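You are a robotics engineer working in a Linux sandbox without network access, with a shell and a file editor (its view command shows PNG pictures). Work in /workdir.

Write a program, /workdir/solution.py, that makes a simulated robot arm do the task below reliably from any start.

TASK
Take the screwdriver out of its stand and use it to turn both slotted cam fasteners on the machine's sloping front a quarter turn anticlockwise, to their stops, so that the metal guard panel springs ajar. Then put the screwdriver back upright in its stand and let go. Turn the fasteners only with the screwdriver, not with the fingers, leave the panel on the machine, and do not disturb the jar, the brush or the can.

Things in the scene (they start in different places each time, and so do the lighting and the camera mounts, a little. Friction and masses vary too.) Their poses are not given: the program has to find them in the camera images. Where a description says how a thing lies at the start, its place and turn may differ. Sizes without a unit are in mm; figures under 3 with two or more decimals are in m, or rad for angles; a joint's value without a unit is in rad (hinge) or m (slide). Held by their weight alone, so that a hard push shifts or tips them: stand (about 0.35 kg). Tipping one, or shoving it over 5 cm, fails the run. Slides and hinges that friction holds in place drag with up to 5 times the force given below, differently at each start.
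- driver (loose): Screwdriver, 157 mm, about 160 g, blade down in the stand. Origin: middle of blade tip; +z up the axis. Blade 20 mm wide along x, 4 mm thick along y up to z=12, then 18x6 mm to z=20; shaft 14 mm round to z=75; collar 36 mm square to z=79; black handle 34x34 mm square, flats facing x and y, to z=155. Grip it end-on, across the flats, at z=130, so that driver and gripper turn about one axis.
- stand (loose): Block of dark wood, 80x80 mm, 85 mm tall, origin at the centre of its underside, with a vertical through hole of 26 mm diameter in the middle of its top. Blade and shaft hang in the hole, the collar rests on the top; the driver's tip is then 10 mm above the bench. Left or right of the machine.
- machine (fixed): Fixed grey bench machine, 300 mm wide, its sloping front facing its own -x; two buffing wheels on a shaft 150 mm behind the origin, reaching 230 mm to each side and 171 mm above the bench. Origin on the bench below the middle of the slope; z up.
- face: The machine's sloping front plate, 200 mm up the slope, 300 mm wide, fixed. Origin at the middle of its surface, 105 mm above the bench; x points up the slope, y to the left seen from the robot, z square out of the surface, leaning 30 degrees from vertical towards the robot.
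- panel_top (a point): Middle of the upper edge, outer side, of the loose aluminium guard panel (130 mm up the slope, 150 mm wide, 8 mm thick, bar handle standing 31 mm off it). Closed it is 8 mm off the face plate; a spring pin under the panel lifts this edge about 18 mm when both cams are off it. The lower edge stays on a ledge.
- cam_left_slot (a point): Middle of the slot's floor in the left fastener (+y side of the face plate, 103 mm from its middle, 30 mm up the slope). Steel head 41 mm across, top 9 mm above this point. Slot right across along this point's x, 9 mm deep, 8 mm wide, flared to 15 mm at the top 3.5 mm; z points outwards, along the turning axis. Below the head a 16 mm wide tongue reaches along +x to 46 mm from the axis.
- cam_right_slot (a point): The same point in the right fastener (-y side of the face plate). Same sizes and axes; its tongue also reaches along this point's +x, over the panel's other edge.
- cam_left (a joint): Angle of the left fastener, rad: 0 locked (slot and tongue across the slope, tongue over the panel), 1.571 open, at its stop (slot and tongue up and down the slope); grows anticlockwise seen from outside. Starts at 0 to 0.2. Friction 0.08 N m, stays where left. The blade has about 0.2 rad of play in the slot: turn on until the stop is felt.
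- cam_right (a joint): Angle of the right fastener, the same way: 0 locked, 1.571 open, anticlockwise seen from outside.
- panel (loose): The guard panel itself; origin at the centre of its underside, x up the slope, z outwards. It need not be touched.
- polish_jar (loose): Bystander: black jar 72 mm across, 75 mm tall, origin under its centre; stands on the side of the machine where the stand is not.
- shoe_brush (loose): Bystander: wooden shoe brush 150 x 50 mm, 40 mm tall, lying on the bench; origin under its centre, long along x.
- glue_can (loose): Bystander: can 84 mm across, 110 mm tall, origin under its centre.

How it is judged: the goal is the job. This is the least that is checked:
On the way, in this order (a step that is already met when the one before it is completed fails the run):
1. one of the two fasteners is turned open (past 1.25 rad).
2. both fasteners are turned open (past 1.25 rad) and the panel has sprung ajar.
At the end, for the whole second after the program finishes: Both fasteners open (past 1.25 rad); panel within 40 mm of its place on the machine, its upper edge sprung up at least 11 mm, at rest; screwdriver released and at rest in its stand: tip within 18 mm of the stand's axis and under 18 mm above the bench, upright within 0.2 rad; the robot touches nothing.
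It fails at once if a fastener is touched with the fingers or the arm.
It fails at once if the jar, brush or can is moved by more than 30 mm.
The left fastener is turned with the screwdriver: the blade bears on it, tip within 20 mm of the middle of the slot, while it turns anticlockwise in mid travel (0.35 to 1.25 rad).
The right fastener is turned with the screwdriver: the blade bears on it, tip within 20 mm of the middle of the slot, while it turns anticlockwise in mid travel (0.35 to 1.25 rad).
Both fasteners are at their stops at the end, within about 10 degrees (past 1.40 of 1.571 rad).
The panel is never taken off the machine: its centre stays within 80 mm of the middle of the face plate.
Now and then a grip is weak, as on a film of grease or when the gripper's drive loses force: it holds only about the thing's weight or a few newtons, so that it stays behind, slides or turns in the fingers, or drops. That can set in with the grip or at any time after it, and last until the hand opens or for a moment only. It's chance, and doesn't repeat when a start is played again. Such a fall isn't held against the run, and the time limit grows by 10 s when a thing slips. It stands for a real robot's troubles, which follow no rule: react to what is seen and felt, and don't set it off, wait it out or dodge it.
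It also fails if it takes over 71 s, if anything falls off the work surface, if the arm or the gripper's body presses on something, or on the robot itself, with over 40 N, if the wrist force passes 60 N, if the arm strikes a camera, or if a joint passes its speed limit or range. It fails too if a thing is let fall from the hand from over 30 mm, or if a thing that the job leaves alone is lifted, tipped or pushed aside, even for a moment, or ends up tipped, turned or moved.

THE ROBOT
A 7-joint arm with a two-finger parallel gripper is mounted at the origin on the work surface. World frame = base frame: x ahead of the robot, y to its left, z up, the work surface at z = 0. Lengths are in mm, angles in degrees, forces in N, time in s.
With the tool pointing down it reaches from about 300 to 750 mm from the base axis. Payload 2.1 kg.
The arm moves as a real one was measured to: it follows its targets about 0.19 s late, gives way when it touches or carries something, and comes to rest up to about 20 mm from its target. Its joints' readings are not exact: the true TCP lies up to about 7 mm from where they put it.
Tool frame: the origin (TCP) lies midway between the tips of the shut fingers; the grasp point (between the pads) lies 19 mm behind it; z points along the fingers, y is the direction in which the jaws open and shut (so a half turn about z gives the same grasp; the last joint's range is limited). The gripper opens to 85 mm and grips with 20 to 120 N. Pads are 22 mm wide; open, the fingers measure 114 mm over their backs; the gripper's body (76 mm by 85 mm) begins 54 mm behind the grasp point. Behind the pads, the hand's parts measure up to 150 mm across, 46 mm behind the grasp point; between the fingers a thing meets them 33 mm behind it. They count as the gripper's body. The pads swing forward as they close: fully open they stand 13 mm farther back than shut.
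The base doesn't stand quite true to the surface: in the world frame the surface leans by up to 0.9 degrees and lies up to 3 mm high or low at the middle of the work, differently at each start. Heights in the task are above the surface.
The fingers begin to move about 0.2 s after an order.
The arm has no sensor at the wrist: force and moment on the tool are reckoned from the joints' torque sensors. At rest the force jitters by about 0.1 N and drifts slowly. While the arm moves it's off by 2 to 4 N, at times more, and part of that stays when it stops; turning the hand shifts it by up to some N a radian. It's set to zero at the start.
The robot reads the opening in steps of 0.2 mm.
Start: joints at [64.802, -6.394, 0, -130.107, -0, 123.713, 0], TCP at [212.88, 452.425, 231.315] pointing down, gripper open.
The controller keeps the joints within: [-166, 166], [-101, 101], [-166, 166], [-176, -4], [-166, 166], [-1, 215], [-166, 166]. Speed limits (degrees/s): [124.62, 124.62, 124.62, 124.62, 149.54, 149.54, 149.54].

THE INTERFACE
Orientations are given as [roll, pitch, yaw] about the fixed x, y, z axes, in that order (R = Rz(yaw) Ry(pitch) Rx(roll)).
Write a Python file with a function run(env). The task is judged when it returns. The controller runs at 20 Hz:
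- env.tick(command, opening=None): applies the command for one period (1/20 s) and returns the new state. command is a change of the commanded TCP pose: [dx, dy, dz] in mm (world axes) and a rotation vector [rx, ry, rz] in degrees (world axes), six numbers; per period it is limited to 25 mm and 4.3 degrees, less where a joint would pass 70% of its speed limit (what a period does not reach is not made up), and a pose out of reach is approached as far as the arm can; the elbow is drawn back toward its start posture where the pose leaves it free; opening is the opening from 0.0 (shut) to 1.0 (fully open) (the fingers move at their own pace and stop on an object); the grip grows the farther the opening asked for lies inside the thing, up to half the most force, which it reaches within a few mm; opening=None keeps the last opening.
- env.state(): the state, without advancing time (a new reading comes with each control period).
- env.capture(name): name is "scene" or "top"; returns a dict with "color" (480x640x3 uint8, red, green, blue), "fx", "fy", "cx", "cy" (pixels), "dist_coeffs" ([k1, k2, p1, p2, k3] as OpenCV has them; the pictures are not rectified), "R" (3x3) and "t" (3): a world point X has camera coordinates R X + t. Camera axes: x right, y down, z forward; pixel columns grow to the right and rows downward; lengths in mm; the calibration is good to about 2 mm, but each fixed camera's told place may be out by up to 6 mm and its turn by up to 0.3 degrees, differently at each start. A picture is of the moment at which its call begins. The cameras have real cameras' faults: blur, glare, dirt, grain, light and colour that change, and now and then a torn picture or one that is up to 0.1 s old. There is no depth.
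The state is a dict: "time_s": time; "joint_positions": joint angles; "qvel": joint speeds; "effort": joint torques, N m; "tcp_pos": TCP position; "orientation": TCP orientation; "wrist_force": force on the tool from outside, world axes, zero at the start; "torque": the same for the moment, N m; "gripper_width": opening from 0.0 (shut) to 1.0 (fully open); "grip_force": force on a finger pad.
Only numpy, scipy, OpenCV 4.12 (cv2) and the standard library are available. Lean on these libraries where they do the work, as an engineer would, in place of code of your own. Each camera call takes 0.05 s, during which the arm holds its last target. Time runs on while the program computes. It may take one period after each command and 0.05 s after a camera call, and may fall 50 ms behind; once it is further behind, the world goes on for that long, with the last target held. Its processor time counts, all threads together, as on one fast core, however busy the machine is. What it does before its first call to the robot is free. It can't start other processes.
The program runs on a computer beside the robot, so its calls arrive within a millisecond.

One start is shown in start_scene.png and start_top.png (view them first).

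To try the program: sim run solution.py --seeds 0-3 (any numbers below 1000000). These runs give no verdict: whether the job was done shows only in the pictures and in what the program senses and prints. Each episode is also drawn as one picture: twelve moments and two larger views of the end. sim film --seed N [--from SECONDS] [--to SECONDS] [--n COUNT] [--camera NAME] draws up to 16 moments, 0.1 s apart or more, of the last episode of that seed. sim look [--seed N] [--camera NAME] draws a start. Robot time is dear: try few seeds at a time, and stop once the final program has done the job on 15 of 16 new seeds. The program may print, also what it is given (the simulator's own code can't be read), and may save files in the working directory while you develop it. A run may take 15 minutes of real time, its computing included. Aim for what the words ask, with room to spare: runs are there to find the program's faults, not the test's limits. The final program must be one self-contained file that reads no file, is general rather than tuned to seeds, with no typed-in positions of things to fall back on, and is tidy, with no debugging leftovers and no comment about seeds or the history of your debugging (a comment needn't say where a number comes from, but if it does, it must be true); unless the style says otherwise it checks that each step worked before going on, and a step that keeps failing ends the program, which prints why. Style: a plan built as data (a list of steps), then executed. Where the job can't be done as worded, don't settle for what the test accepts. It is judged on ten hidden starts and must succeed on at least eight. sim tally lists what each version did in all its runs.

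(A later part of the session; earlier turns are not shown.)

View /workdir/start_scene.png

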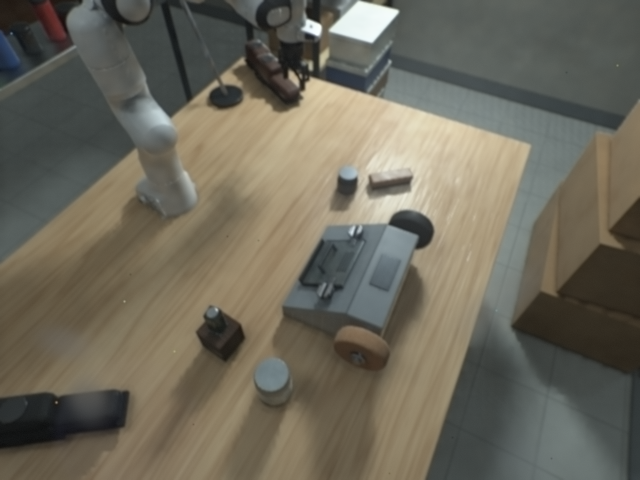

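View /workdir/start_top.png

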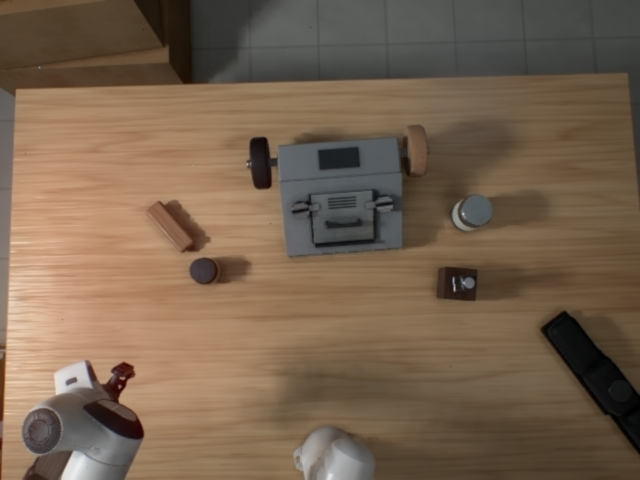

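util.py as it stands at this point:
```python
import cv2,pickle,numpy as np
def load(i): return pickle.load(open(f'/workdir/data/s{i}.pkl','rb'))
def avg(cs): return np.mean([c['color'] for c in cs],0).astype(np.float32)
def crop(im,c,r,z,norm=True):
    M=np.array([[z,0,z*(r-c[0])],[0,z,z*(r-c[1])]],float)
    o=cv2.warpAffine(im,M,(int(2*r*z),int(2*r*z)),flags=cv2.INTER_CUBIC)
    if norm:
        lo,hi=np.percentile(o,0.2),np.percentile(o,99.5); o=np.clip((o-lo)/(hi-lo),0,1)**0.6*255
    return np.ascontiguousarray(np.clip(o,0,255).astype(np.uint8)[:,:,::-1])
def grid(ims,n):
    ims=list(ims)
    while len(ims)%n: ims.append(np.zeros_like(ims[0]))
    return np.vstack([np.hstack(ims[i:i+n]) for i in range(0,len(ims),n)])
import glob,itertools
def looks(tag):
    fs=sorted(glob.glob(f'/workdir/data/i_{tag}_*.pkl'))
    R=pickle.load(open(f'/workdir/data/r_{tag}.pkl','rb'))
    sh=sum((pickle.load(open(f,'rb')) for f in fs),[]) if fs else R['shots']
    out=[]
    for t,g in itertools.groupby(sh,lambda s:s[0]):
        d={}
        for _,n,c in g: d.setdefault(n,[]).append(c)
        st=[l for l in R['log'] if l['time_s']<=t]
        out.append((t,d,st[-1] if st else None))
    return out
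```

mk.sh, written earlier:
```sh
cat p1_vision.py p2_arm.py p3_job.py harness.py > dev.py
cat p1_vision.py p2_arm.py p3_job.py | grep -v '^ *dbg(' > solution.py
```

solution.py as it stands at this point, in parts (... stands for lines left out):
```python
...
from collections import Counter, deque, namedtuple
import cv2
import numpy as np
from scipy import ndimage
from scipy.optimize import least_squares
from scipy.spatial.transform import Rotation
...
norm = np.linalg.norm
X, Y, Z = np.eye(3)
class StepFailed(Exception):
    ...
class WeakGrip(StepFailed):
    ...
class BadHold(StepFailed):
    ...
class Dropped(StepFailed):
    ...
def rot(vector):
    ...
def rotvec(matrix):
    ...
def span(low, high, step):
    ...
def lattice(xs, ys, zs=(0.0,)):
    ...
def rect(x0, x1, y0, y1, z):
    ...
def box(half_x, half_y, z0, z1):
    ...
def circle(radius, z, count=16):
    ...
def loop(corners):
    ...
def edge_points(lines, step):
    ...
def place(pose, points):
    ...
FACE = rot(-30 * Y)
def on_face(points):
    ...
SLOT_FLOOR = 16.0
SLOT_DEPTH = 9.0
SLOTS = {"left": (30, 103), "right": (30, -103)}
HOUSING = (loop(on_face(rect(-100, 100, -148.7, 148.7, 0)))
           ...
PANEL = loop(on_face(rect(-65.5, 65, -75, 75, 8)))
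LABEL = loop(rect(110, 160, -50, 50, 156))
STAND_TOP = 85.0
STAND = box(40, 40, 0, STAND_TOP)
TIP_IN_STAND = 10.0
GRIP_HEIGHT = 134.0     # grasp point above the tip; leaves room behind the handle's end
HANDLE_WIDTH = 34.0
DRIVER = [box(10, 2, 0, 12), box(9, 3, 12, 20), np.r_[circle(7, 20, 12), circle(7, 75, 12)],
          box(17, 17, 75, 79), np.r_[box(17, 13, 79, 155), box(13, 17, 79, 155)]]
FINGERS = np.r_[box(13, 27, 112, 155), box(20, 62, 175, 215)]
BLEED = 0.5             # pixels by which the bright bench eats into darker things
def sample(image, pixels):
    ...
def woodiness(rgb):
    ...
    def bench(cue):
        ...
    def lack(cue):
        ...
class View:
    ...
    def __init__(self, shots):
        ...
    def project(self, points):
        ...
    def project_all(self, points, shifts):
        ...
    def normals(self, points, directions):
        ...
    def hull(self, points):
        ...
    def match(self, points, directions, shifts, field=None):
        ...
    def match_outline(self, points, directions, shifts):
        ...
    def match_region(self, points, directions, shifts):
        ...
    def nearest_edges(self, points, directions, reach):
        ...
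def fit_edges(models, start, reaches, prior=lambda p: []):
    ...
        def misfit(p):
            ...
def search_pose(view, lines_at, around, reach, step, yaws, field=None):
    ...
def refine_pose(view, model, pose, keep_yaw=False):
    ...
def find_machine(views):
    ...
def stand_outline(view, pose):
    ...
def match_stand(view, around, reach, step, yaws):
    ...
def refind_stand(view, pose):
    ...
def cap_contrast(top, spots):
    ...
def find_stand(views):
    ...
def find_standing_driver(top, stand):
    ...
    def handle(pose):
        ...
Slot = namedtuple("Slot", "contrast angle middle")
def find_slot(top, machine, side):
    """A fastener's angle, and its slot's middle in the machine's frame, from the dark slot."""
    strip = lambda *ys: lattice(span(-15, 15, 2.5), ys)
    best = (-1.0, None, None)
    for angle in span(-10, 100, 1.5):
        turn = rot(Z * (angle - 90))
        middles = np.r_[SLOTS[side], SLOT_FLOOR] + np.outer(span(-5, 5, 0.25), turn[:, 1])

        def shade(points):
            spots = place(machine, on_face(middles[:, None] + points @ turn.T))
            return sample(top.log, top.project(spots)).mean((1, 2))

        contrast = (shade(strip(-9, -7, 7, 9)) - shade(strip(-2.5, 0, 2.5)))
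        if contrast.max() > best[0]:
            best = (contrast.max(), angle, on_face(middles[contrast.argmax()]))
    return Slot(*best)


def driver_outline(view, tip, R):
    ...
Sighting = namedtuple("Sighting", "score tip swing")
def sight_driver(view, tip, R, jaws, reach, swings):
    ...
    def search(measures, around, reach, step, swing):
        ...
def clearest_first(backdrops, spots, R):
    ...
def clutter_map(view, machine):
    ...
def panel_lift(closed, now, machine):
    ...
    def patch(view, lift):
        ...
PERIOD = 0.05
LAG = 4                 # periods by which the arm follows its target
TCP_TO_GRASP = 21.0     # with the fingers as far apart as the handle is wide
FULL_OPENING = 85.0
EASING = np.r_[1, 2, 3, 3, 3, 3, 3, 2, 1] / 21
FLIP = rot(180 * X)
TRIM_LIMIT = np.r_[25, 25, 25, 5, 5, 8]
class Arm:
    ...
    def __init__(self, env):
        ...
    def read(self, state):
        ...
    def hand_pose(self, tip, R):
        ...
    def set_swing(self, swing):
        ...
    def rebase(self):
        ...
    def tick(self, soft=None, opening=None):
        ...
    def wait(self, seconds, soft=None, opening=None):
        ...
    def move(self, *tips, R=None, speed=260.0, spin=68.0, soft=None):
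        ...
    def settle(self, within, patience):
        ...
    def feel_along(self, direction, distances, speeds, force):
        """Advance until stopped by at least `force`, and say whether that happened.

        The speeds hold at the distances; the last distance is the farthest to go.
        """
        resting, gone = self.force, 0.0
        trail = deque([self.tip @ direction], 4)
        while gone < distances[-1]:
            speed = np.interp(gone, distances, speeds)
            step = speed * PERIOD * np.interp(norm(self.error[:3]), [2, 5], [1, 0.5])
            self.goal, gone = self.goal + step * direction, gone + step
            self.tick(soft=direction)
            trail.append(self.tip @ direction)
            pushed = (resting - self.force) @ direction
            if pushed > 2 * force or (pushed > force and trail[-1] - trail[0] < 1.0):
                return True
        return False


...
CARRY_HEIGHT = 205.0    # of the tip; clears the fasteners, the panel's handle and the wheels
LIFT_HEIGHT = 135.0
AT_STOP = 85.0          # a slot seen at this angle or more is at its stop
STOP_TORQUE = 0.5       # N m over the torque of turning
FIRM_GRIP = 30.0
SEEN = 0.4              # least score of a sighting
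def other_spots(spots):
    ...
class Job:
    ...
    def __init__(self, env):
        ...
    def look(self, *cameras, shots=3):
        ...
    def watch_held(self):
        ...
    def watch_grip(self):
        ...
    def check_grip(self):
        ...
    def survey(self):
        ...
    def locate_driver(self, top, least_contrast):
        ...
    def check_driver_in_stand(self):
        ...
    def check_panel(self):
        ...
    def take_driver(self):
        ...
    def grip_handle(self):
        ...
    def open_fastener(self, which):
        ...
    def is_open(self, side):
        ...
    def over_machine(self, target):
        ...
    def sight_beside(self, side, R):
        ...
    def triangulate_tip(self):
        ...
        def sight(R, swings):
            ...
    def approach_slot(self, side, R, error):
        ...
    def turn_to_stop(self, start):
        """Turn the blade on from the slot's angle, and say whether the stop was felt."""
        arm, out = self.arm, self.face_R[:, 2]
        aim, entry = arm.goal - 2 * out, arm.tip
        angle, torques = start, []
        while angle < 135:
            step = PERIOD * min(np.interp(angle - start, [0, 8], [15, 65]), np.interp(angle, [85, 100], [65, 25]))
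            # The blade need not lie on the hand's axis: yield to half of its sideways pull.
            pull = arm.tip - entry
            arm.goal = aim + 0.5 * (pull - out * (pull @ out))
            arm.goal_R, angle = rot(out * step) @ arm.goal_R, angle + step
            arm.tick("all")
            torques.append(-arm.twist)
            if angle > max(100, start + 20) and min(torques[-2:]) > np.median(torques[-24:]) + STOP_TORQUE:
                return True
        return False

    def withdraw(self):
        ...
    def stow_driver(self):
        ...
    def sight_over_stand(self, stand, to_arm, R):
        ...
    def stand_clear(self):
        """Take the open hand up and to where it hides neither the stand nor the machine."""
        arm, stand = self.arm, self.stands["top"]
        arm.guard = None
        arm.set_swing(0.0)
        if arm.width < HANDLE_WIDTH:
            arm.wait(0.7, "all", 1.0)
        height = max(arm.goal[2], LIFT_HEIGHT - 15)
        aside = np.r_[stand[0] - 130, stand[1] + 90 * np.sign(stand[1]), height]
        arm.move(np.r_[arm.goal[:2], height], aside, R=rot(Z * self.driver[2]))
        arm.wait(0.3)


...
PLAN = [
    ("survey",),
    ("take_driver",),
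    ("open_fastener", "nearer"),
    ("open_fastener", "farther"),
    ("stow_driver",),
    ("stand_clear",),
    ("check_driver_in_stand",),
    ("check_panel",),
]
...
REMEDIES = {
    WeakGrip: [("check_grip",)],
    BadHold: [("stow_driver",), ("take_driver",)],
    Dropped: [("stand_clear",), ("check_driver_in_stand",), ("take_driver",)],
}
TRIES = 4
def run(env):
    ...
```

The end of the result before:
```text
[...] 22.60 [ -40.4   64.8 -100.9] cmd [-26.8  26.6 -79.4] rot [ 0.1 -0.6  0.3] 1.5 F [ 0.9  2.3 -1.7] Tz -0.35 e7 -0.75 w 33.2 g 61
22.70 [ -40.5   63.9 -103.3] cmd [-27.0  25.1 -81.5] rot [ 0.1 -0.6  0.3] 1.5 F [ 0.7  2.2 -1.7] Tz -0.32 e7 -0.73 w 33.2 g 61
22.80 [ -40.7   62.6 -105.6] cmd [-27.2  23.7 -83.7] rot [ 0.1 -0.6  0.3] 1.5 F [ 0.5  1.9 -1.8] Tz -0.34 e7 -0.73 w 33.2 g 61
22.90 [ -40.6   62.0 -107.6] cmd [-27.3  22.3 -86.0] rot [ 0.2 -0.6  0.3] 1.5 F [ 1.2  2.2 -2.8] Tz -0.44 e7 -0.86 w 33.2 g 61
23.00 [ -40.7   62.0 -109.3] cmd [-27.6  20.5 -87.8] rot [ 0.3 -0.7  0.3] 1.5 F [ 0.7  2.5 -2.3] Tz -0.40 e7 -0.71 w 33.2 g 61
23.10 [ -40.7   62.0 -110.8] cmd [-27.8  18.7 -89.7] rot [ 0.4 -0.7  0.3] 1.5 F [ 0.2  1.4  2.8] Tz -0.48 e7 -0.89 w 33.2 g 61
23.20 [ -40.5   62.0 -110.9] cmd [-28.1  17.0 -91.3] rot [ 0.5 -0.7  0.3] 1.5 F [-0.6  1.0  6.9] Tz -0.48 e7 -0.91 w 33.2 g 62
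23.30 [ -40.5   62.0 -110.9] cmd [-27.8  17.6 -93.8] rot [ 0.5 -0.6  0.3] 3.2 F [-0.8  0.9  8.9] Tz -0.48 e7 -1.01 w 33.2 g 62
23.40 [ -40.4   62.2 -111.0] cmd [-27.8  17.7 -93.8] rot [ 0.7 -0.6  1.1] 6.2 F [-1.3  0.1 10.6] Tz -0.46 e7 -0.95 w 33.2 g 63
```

```bash
cd /workdir; python3 - <<'E'
s=open('p2_arm.py').read()
s=s.replace('''                return True
        return False
''','''                return True
        # A wedged tip can be held back by a force that is mostly sideways.
        return norm(resting - self.force) > force and trail[-1] - trail[0] < 1.0
''')
open('p2_arm.py','w').write(s)
s=open('p3_job.py').read()
s=s.replace('''            step = PERIOD * min(np.interp(angle - start, [0, 8], [15, 65]), np.interp(angle, [85, 100], [65, 25]))
''','''            step = PERIOD * min(np.interp(angle - start, [0, 8], [15, 65]),
                                np.interp(angle, [85, 100], [65, 25]))
''')
s=s.replace('''        if arm.width < HANDLE_WIDTH:
            arm.wait(0.7''','''        if arm.width < HANDLE_WIDTH:
            arm.wait(0.7''')
open('p3_job.py','w').write(s)
s=open('p1_vision.py').read()
s=s.replace("contrast = (shade(strip(-9, -7, 7, 9)) - shade(strip(-2.5, 0, 2.5)))","contrast = shade(strip(-9, -7, 7, 9)) - shade(strip(-2.5, 0, 2.5))")
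open('p1_vision.py','w').write(s)
E
sh mk.sh; sed -n '/^def cap_contrast/,/^Slot =/p;/def take_driver/,/def grip_handle/p' solution.py; python3 - <<'E'
import ast,re
src=open('/workdir/solution.py').read(); t=ast.parse(src)
names=[n.name for n in ast.walk(t) if isinstance(n,(ast.FunctionDef,ast.ClassDef))]+[x.id for n in ast.walk(t) if isinstance(n,ast.Assign) for y in n.targets for x in ast.walk(y) if isinstance(x,ast.Name)]
print([n for n in set(names) if len(re.findall(r'\b'+n+r'\b',src))<2])
E
sim run solution.py --seeds 100-103
```

```text
def cap_contrast(top, spots):
    """How much a bright disc, like the standing driver's end cap, shows above each spot."""
    grey = cv2.transform(top.log, np.full((1, 3), 1 / 3))
    inner, outer = (sample(grey, top.project_all(circle(r, 167, 24), spots)) for r in (12, 18))
    return np.sqrt(np.maximum(inner - outer, 0)).mean(1)


def find_stand(views):
    """Try the stand's outline below whatever looks most like the driver's end cap."""
    top, scene = views["top"], views["scene"]
    xs, ys = span(220, 760, 3), span(-560, 560, 3)
    grid = lattice(xs, ys).reshape(len(xs), len(ys), 3)
    caps = np.vstack([cap_contrast(top, part.reshape(-1, 3)).reshape(-1, len(ys))
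                      for part in np.array_split(grid, 4)])
    peaks = caps == ndimage.maximum_filter(caps, 15)
    candidates = []
    for i in np.argsort(-caps[peaks])[:6]:
        score, pose = match_stand(top, grid[peaks][i], 9, 3, span(-45, 39, 6))
        more, other = match_stand(scene, pose, 21, 3, [pose[2]])
        candidates.append((caps[peaks][i] + score + more, pose, other))
    score, pose, other = max(candidates, key=lambda c: c[0])
    if score < 1.2:
        raise StepFailed("the stand with the driver in it is not to be seen")
    pose = refine_pose(top, stand_outline(top, pose), pose)
    other[2] = pose[2]
    return {"top": pose, "scene": refine_pose(scene, stand_outline(scene, other), other, keep_yaw=True)}


def find_standing_driver(top, stand):
    """Contrast of the driver's bright end cap, and the driver's pose in its stand."""
    spots = lattice(span(-14, 14, 1), span(-14, 14, 1)) + np.r_[stand[:2], 0]
    contrast = cap_contrast(top, spots)
    cap = refine_pose(top, edge_points(loop(circle(15, 167)), 5), spots[contrast.argmax()], keep_yaw=True)

    def handle(pose):
        eye = (top.eye - np.r_[pose[:2], 0]) @ rot(Z * pose[2])
        collar = [(a, b) for a, b in loop(rect(-18, 18, -18, 18, 88)) if (a + b)[:2] @ eye[:2] > 0]
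        return edge_points(loop(rect(-17, 17, -17, 17, 165)) + collar, 3)

    # Two weak cues to the yaw: the handle's edges, and its bluish corners round the cap.
    by_edges = search_pose(top, handle, cap, 1, 1, stand[2] + span(-30, 30, 1.5))[1][2]
    colours = sample(top.log, top.project(place(cap, np.array([circle(r, 165, 72) for r in range(17, 22)]))))
    blue = (colours[..., 2] - colours[..., 0] - 0.15 * colours.mean(2)).mean(0)
    by_corners = -np.angle(-np.fft.rfft(np.maximum(blue, np.percentile(blue, 25)))[4], deg=True) / 4
    by_corners = stand[2] + (by_corners - stand[2] + 45) % 90 - 45
    return contrast.max(), np.r_[cap[:2], (by_edges + by_corners) / 2]


Slot = namedtuple("Slot", "contrast angle middle")
    def take_driver(self):
        arm = self.arm
        arm.guard = None
        arm.set_swing(0.0)
        spot, R = np.r_[self.driver[:2], TIP_IN_STAND], rot(Z * self.driver[2])
        if norm(arm.tip - spot) > 45:
            arm.move(spot + 75 * Z, R=R, speed=380)
            arm.settle(5, 0.8)
        arm.move(spot, R=R, speed=130)
        arm.settle(2, 0.8)
        self.grip_handle()
        self.seated = arm.tip
        # While the blade is in the hole, a failing grip is answered by putting the driver down.
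        arm.guard = lambda: arm.tip[2] < STAND_TOP - 20 and self.watch_grip()
        try:
            arm.move(np.r_[arm.goal[:2], LIFT_HEIGHT], speed=130)
        except (WeakGrip, Dropped) as trouble:
            arm.guard = None
            arm.rebase()
            arm.wait(0.4)
            if arm.width > HANDLE_WIDTH - 6:
                arm.feel_along(-Z, [0, arm.tip[2] - self.seated[2]], [60, 40], 8)
                arm.rebase()
            arm.wait(0.9, "all", 1.0)
            raise StepFailed(f"{trouble}; the driver has stayed in its stand") from None

    def grip_handle(self):
['run']
seed 100: ran (45.68 s, 0.42 s of it while the program computed)
  peaks (forces smoothed over 0.04 s; joint_speed as a share of its limit): {'wrist_N': 18.05, 'joint_speed': 0.55}
  printed:
    Both fasteners are at their stops, the panel is ajar and the driver is in its stand.
seed 101: ran (41.99 s, 0.34 s of it while the program computed)
  peaks (forces smoothed over 0.04 s; joint_speed as a share of its limit): {'wrist_N': 14.96, 'joint_speed': 0.66}
  printed:
    Both fasteners are at their stops, the panel is ajar and the driver is in its stand.
seed 102: ran (46.63 s, 0.42 s of it while the program computed)
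  peaks (forces smoothed over 0.04 s; joint_speed as a share of its limit): {'wrist_N': 13.73, 'joint_speed': 0.7}
  printed:
    take_driver: the grip is down to 30 N; the driver has stayed in its stand
    Both fasteners are at their stops, the panel is ajar and the driver is in its stand.
seed 103: ran (44.45 s, 0.55 s of it while the program computed)
  peaks (forces smoothed over 0.04 s; joint_speed as a share of its limit): {'wrist_N': 15.42, 'joint_speed': 0.59}
  printed:
    Both fasteners are at their stops, the panel is ajar and the driver is in its stand.
seed 100 drawn, picture: /workdir/pics/film_74_100.png
seed 101 drawn, picture: /workdir/pics/film_74_101.png
seed 102 drawn, picture: /workdir/pics/film_74_102.png
seed 103 drawn, picture: /workdir/pics/film_74_103.png
4 run
```

View /workdir/pics/film_74_102.png

```bash
cd /workdir; sim run solution.py --seeds 104-107 | grep -v drawn
```

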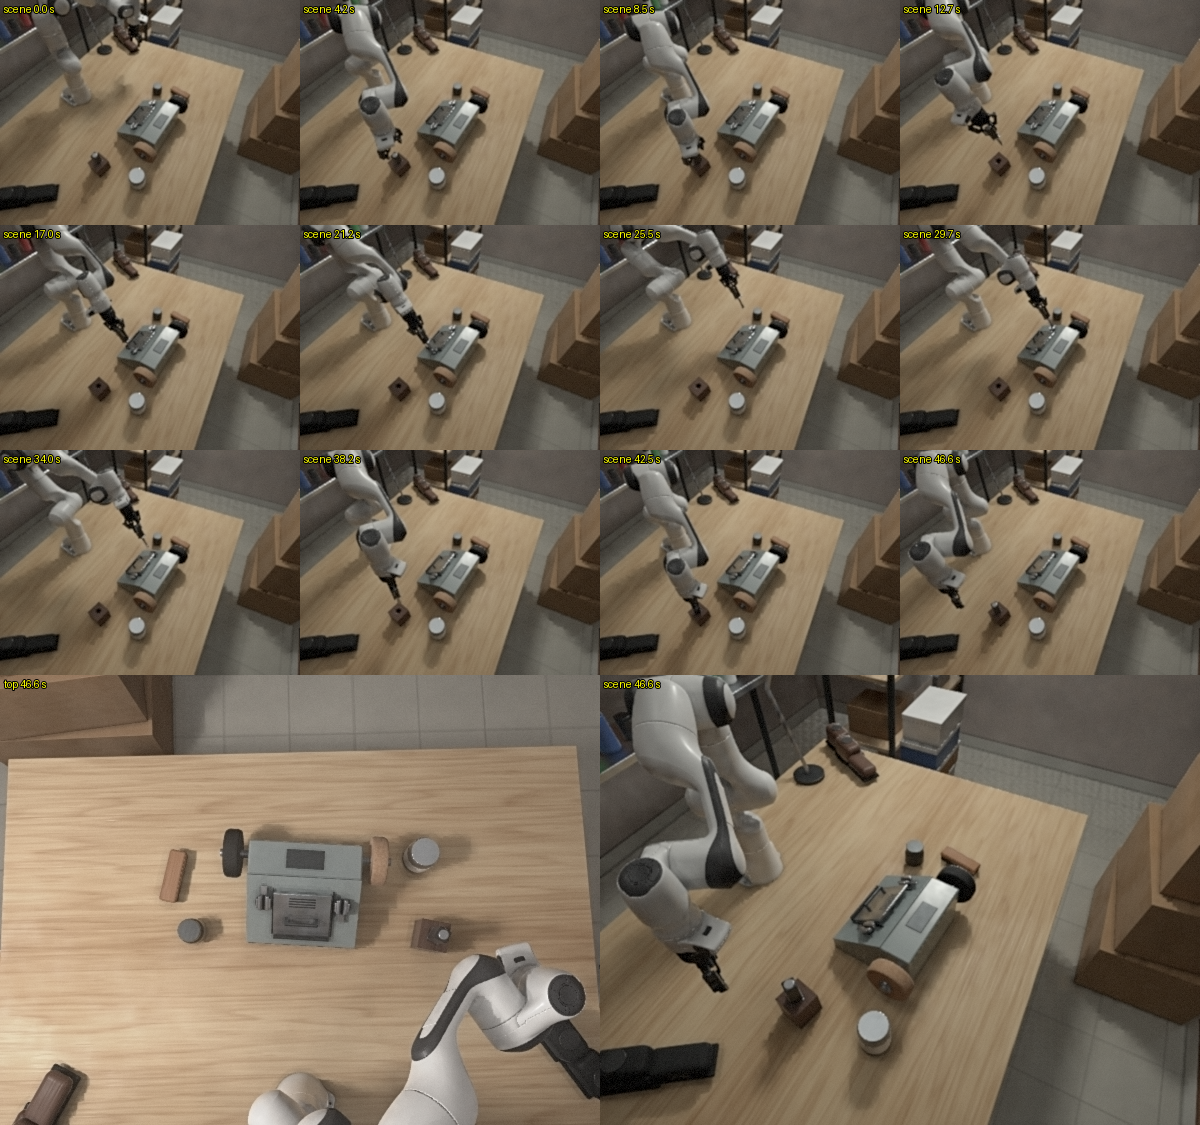

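```text
seed 104: ran (42.78 s, 0.43 s of it while the program computed)
  peaks (forces smoothed over 0.04 s; joint_speed as a share of its limit): {'wrist_N': 15.45, 'joint_speed': 0.7}
  printed:
    Both fasteners are at their stops, the panel is ajar and the driver is in its stand.
seed 105: ran (47.42 s, 0.52 s of it while the program computed)
  peaks (forces smoothed over 0.04 s; joint_speed as a share of its limit): {'wrist_N': 14.95, 'joint_speed': 0.62}
  printed:
    take_driver: the grip is down to 16 N; the driver has stayed in its stand
    Both fasteners are at their stops, the panel is ajar and the driver is in its stand.
seed 106: ran (47.44 s, 0.44 s of it while the program computed)
  peaks (forces smoothed over 0.04 s; joint_speed as a share of its limit): {'wrist_N': 13.97, 'joint_speed': 0.59}
  printed:
    Both fasteners are at their stops, the panel is ajar and the driver is in its stand.
seed 107: ran (43.85 s, 0.45 s of it while the program computed)
  peaks (forces smoothed over 0.04 s; joint_speed as a share of its limit): {'wrist_N': 11.67, 'joint_speed': 0.62}
  printed:
    Both fasteners are at their stops, the panel is ajar and the driver is in its stand.
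4 run
```

```bash
cd /workdir; sim run solution.py --seeds 108-111 | grep -v drawn
```

```bash
cd /workdir; sim run solution.py --seeds 112-115 | grep -v drawn
```

```text
seed 108: ran (43.77 s, 0.37 s of it while the program computed)
  peaks (forces smoothed over 0.04 s; joint_speed as a share of its limit): {'wrist_N': 11.27, 'joint_speed': 0.65}
  printed:
    Both fasteners are at their stops, the panel is ajar and the driver is in its stand.
seed 109: ran (43.72 s, 0.67 s of it while the program computed)
  peaks (forces smoothed over 0.04 s; joint_speed as a share of its limit): {'wrist_N': 12.7, 'joint_speed': 0.57}
  printed:
    Both fasteners are at their stops, the panel is ajar and the driver is in its stand.
seed 110: ran (41.93 s, 0.38 s of it while the program computed)
  peaks (forces smoothed over 0.04 s; joint_speed as a share of its limit): {'wrist_N': 12.63, 'joint_speed': 0.69}
  printed:
    Both fasteners are at their stops, the panel is ajar and the driver is in its stand.
seed 111: ran (43.21 s, 0.61 s of it while the program computed)
  peaks (forces smoothed over 0.04 s; joint_speed as a share of its limit): {'wrist_N': 10.38, 'joint_speed': 0.62}
  printed:
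    Both fasteners are at their stops, the panel is ajar and the driver is in its stand.
4 run
```

```text
seed 112: ran (44.34 s, 0.49 s of it while the program computed)
  peaks (forces smoothed over 0.04 s; joint_speed as a share of its limit): {'wrist_N': 10.58, 'joint_speed': 0.7}
  printed:
    Both fasteners are at their stops, the panel is ajar and the driver is in its stand.
seed 113: ran (51.28 s, 0.42 s of it while the program computed)
  peaks (forces smoothed over 0.04 s; joint_speed as a share of its limit): {'wrist_N': 15.12, 'joint_speed': 0.69}
  printed:
    open_fastener farther: the left fastener is only at 78 degrees
    Both fasteners are at their stops, the panel is ajar and the driver is in its stand.
seed 114: stopped at 71.00 s: out of time (71.0 s, 1.03 s of it while the program computed)
  peaks (forces smoothed over 0.04 s; joint_speed as a share of its limit): {'wrist_N': 5.55, 'joint_speed': 0.52}
  printed:
    open_fastener nearer: the driver is not where the hand should hold it
    open_fastener nearer: the driver is not where the hand should hold it
    open_fastener nearer: the driver is not where the hand should hold it
seed 115: ran (58.31 s, 0.31 s of it while the program computed)
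  peaks (forces smoothed over 0.04 s; joint_speed as a share of its limit): {'wrist_N': 14.51, 'joint_speed': 0.61}
  printed:
    open_fastener nearer: the grip is down to 18 N
    check_grip: the grip is still weak
    take_driver: the grip is down to 18 N; the driver has stayed in its stand
    Both fasteners are at their stops, the panel is ajar and the driver is in its stand.
4 run
```

```bash
cd /workdir; python3 - <<'E'
import cv2,glob,numpy as np
from util import grid
ims=[]
for s in range(100,116):
    im=cv2.imread(sorted(glob.glob(f'pics/film_*_{s}.png'))[-1])[675:,:600][90:330,120:500].astype(np.float32)
    im=np.uint8(np.clip(im/np.percentile(im,97),0,1)**0.9*240); im=cv2.resize(im,None,fx=1.3,fy=1.3,interpolation=cv2.INTER_CUBIC)
    cv2.putText(im,str(s),(4,20),0,.7,(255,0,0),2); ims.append(im)
cv2.imwrite('z.png',grid(ims,4))
E
ls pics/*_114.png; sim tally | tail -8
```

View /workdir/z.png

```bash
cd /workdir; sim film --seed 114 --from 9 --to 15 --n 6 --camera top
```

```text
pics/film_86_114.png
version 9, dev.py: 4 runs, on seeds 20-23; peak wrist force 15 N, highest fall 0 mm, largest shift of a thing to be left alone 0 mm
version 10, cap.py: 20 runs, on seeds 40-59; peak wrist force 0 N, highest fall 0 mm, largest shift of a thing to be left alone 0 mm
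version 11, fA.py: 1 runs, on seeds 23; peak wrist force 19 N, highest fall 0 mm, largest shift of a thing to be left alone 0 mm
version 12, fB.py: 1 runs, on seeds 54; peak wrist force 17 N, highest fall 0 mm, largest shift of a thing to be left alone 0 mm
version 13, fC.py: 1 runs, on seeds 55; peak wrist force 18 N, highest fall 108 mm, largest shift of a thing to be left alone 0 mm
version 14, fD.py: 1 runs, on seeds 56; peak wrist force 13 N, highest fall 0 mm, largest shift of a thing to be left alone 0 mm
version 15, dev.py: 2 runs, on seeds 53,56; peak wrist force 15 N, highest fall 0 mm, largest shift of a thing to be left alone 0 mm
version 16, solution.py as it stands: 16 runs, on seeds 100-115; peak wrist force 18 N, highest fall 0 mm, largest shift of a thing to be left alone 0 mm
```

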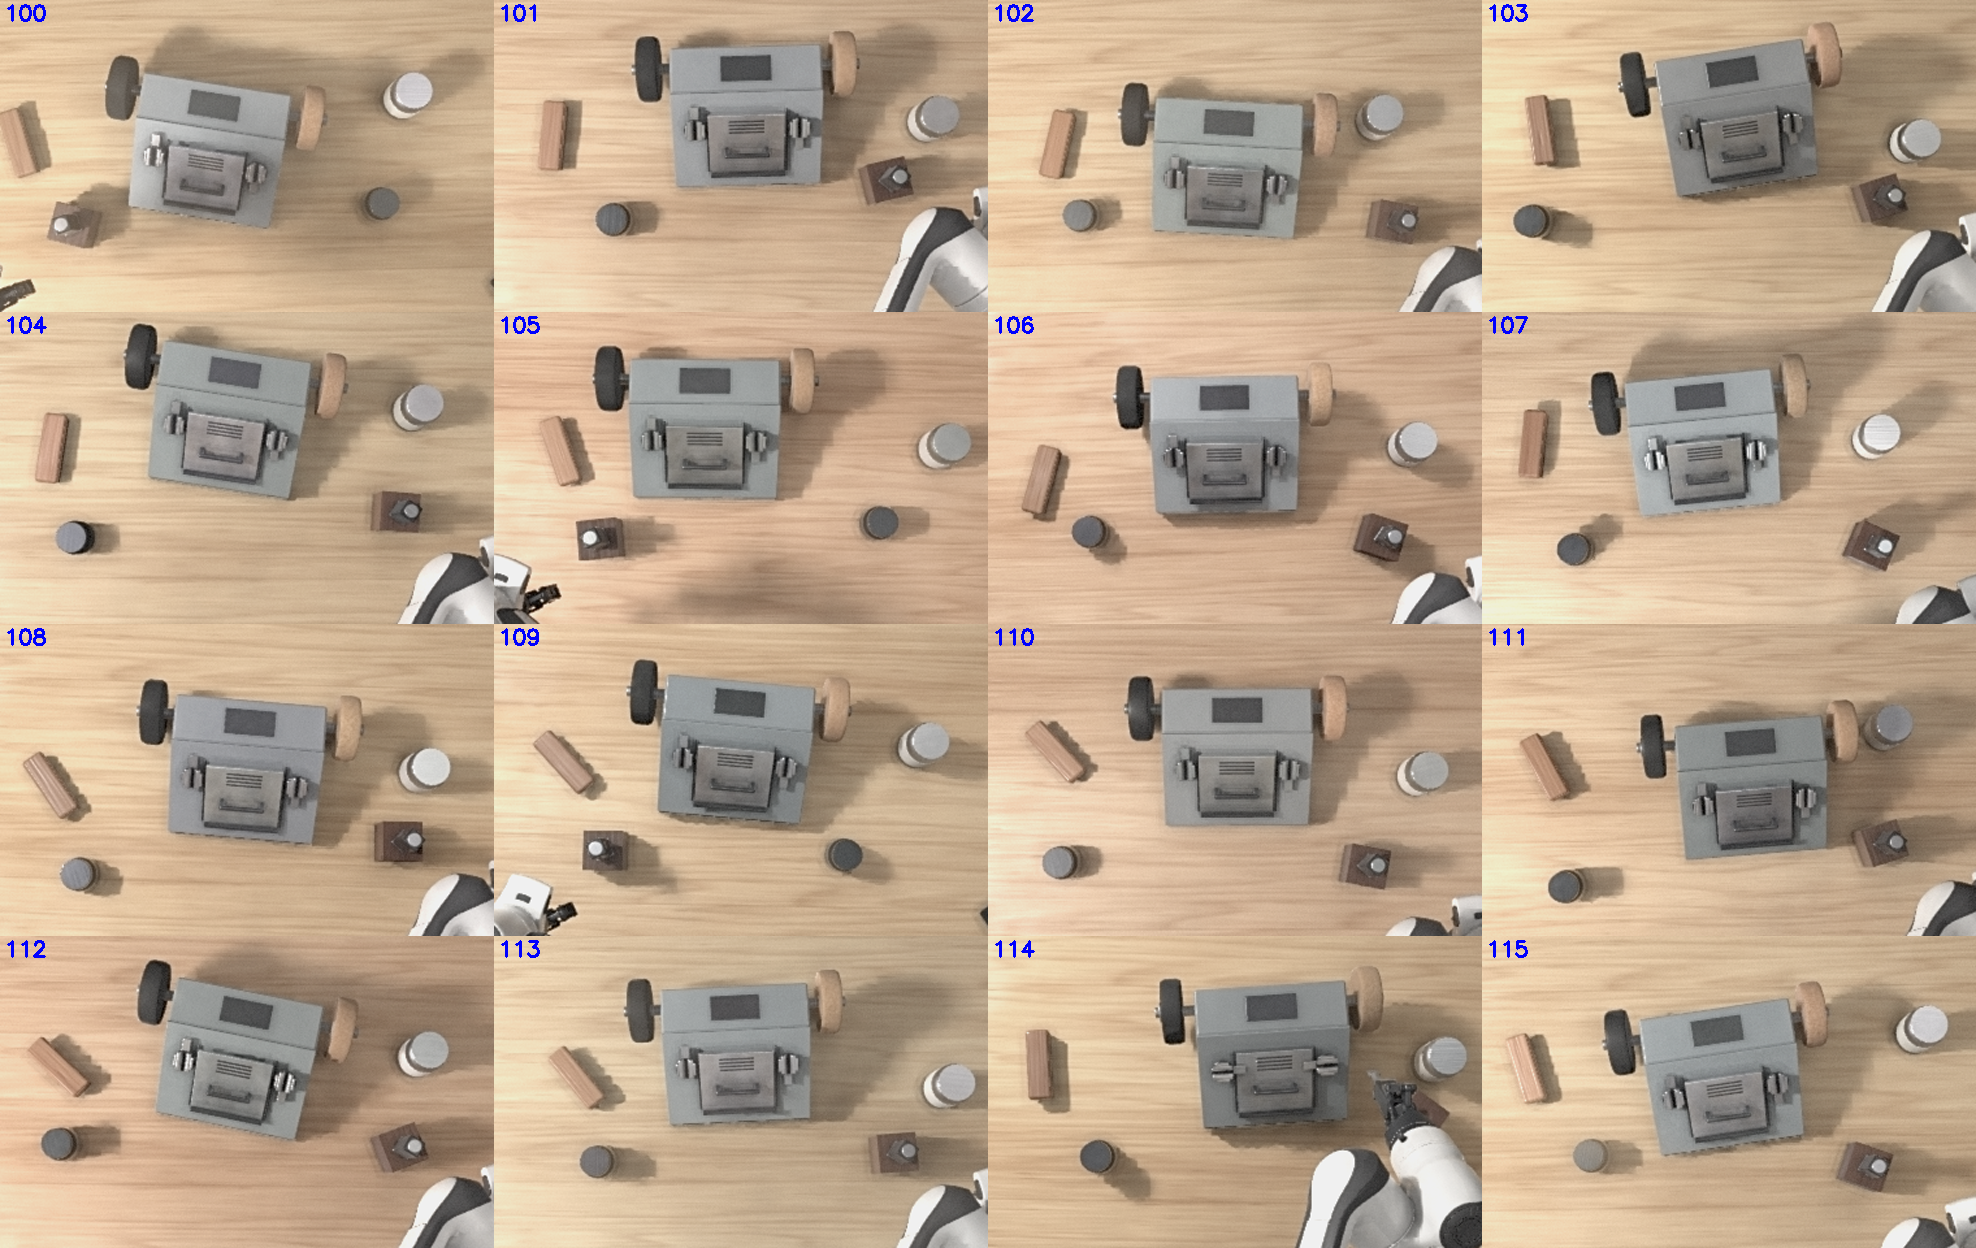

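```text
picture: /workdir/pics/part_1_114.png
```

View /workdir/pics/part_1_114.png

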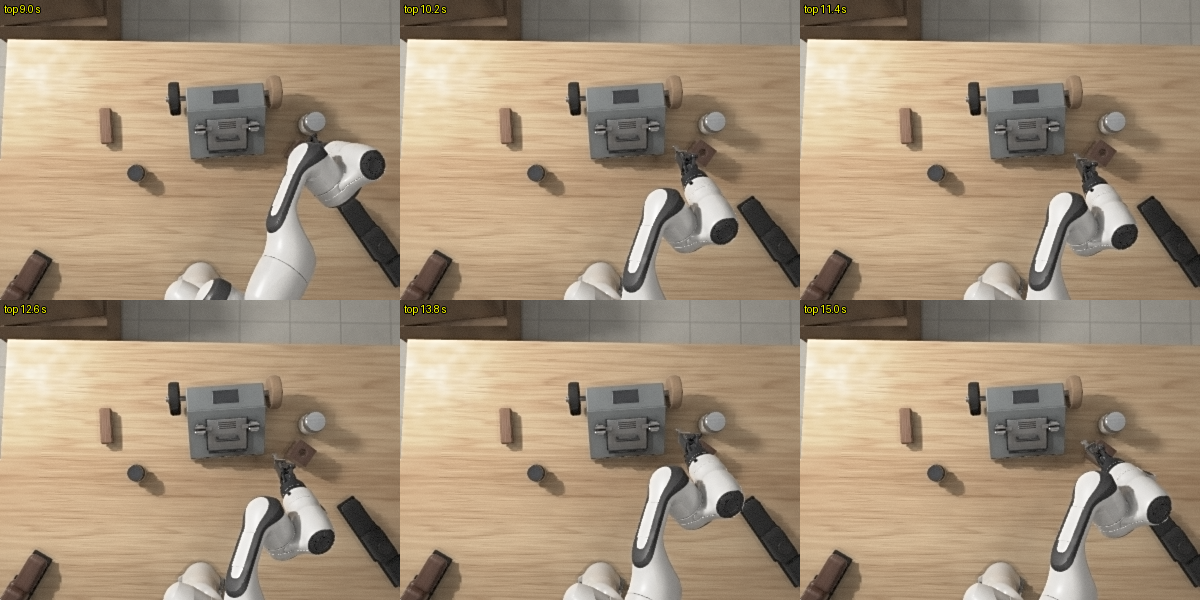

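```bash
cd /workdir; sim look --seed 114 --camera top; sim film --seed 114 --from 11.0 --to 11.1 --n 1 --camera top;  sim film --seed 114 --from 11.0 --to 11.1 --n 1 --camera scene; ls -t pics | head -4; python3 -c "
import cv2,glob,os
for f in sorted(glob.glob('pics/*114*')): print(f,cv2.imread(f).shape)"
```

```text
picture: /workdir/pics/look_1.png
picture: /workdir/pics/part_2_114.png
picture: /workdir/pics/part_3_114.png
part_3_114.png
part_2_114.png
look_1.png
part_1_114.png
pics/film_86_114.png (1125, 1200, 3)
pics/part_1_114.png (600, 1200, 3)
pics/part_2_114.png (450, 1200, 3)
pics/part_3_114.png (450, 1200, 3)
```

```bash
cd /workdir; python3 - <<'E'
import cv2,numpy as np
a=cv2.imread('pics/look_1.png'); print(a.shape); k=a.shape[1]/400
z=lambda im,x,y,r:cv2.resize(im[int(y-r):int(y+r),int(x-r):int(x+r)],(600,600),interpolation=cv2.INTER_CUBIC)
b=cv2.imread('pics/part_2_114.png'); c=cv2.imread('pics/part_3_114.png')
cv2.imwrite('z.png',np.hstack([z(a,302*k,153*k,25*k),z(b,430,243,45),cv2.resize(c[:,:600],(800,600))]))
E
```

View /workdir/z.png

```text
(480, 640, 3)
```

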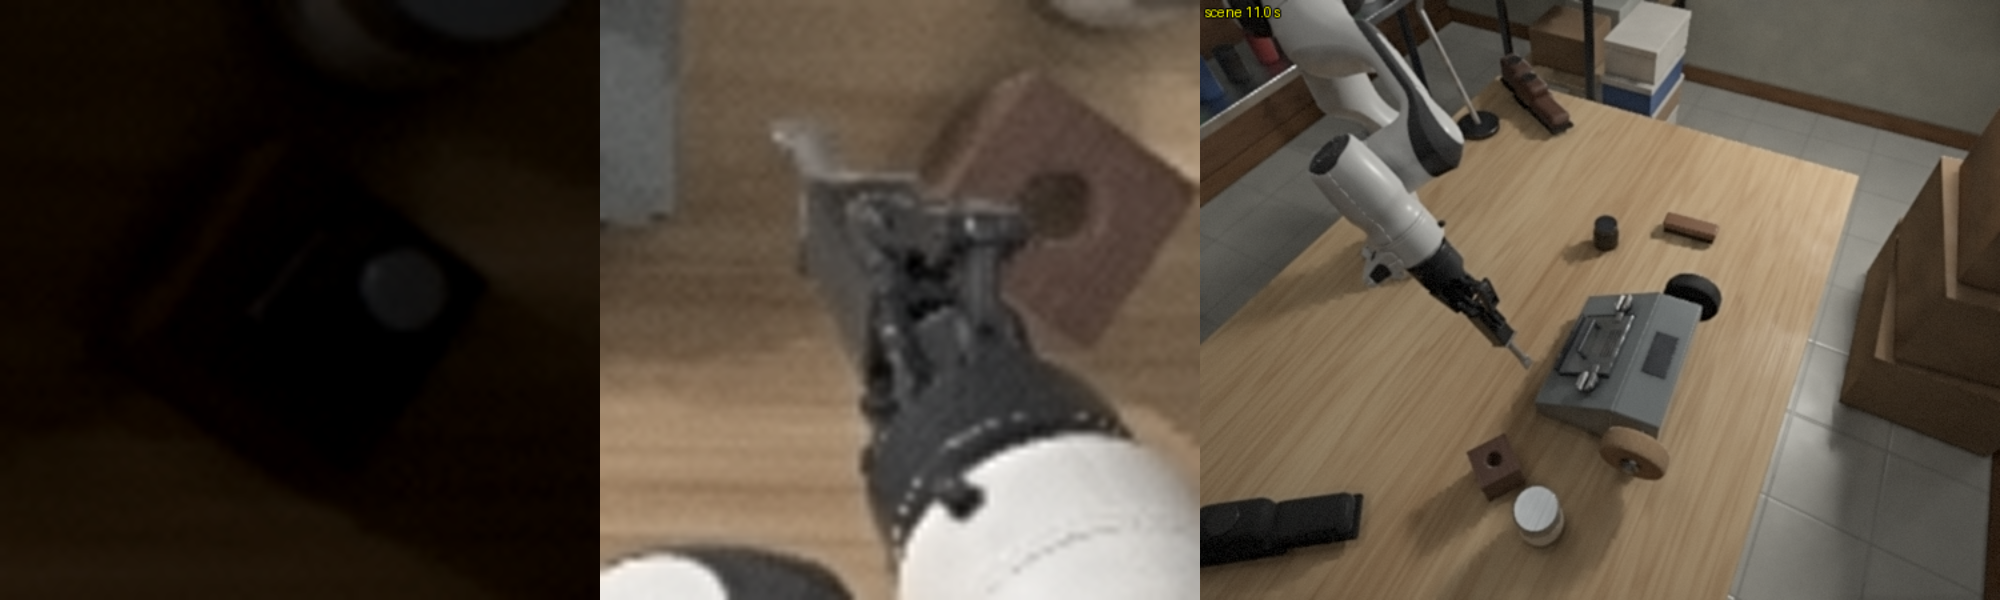

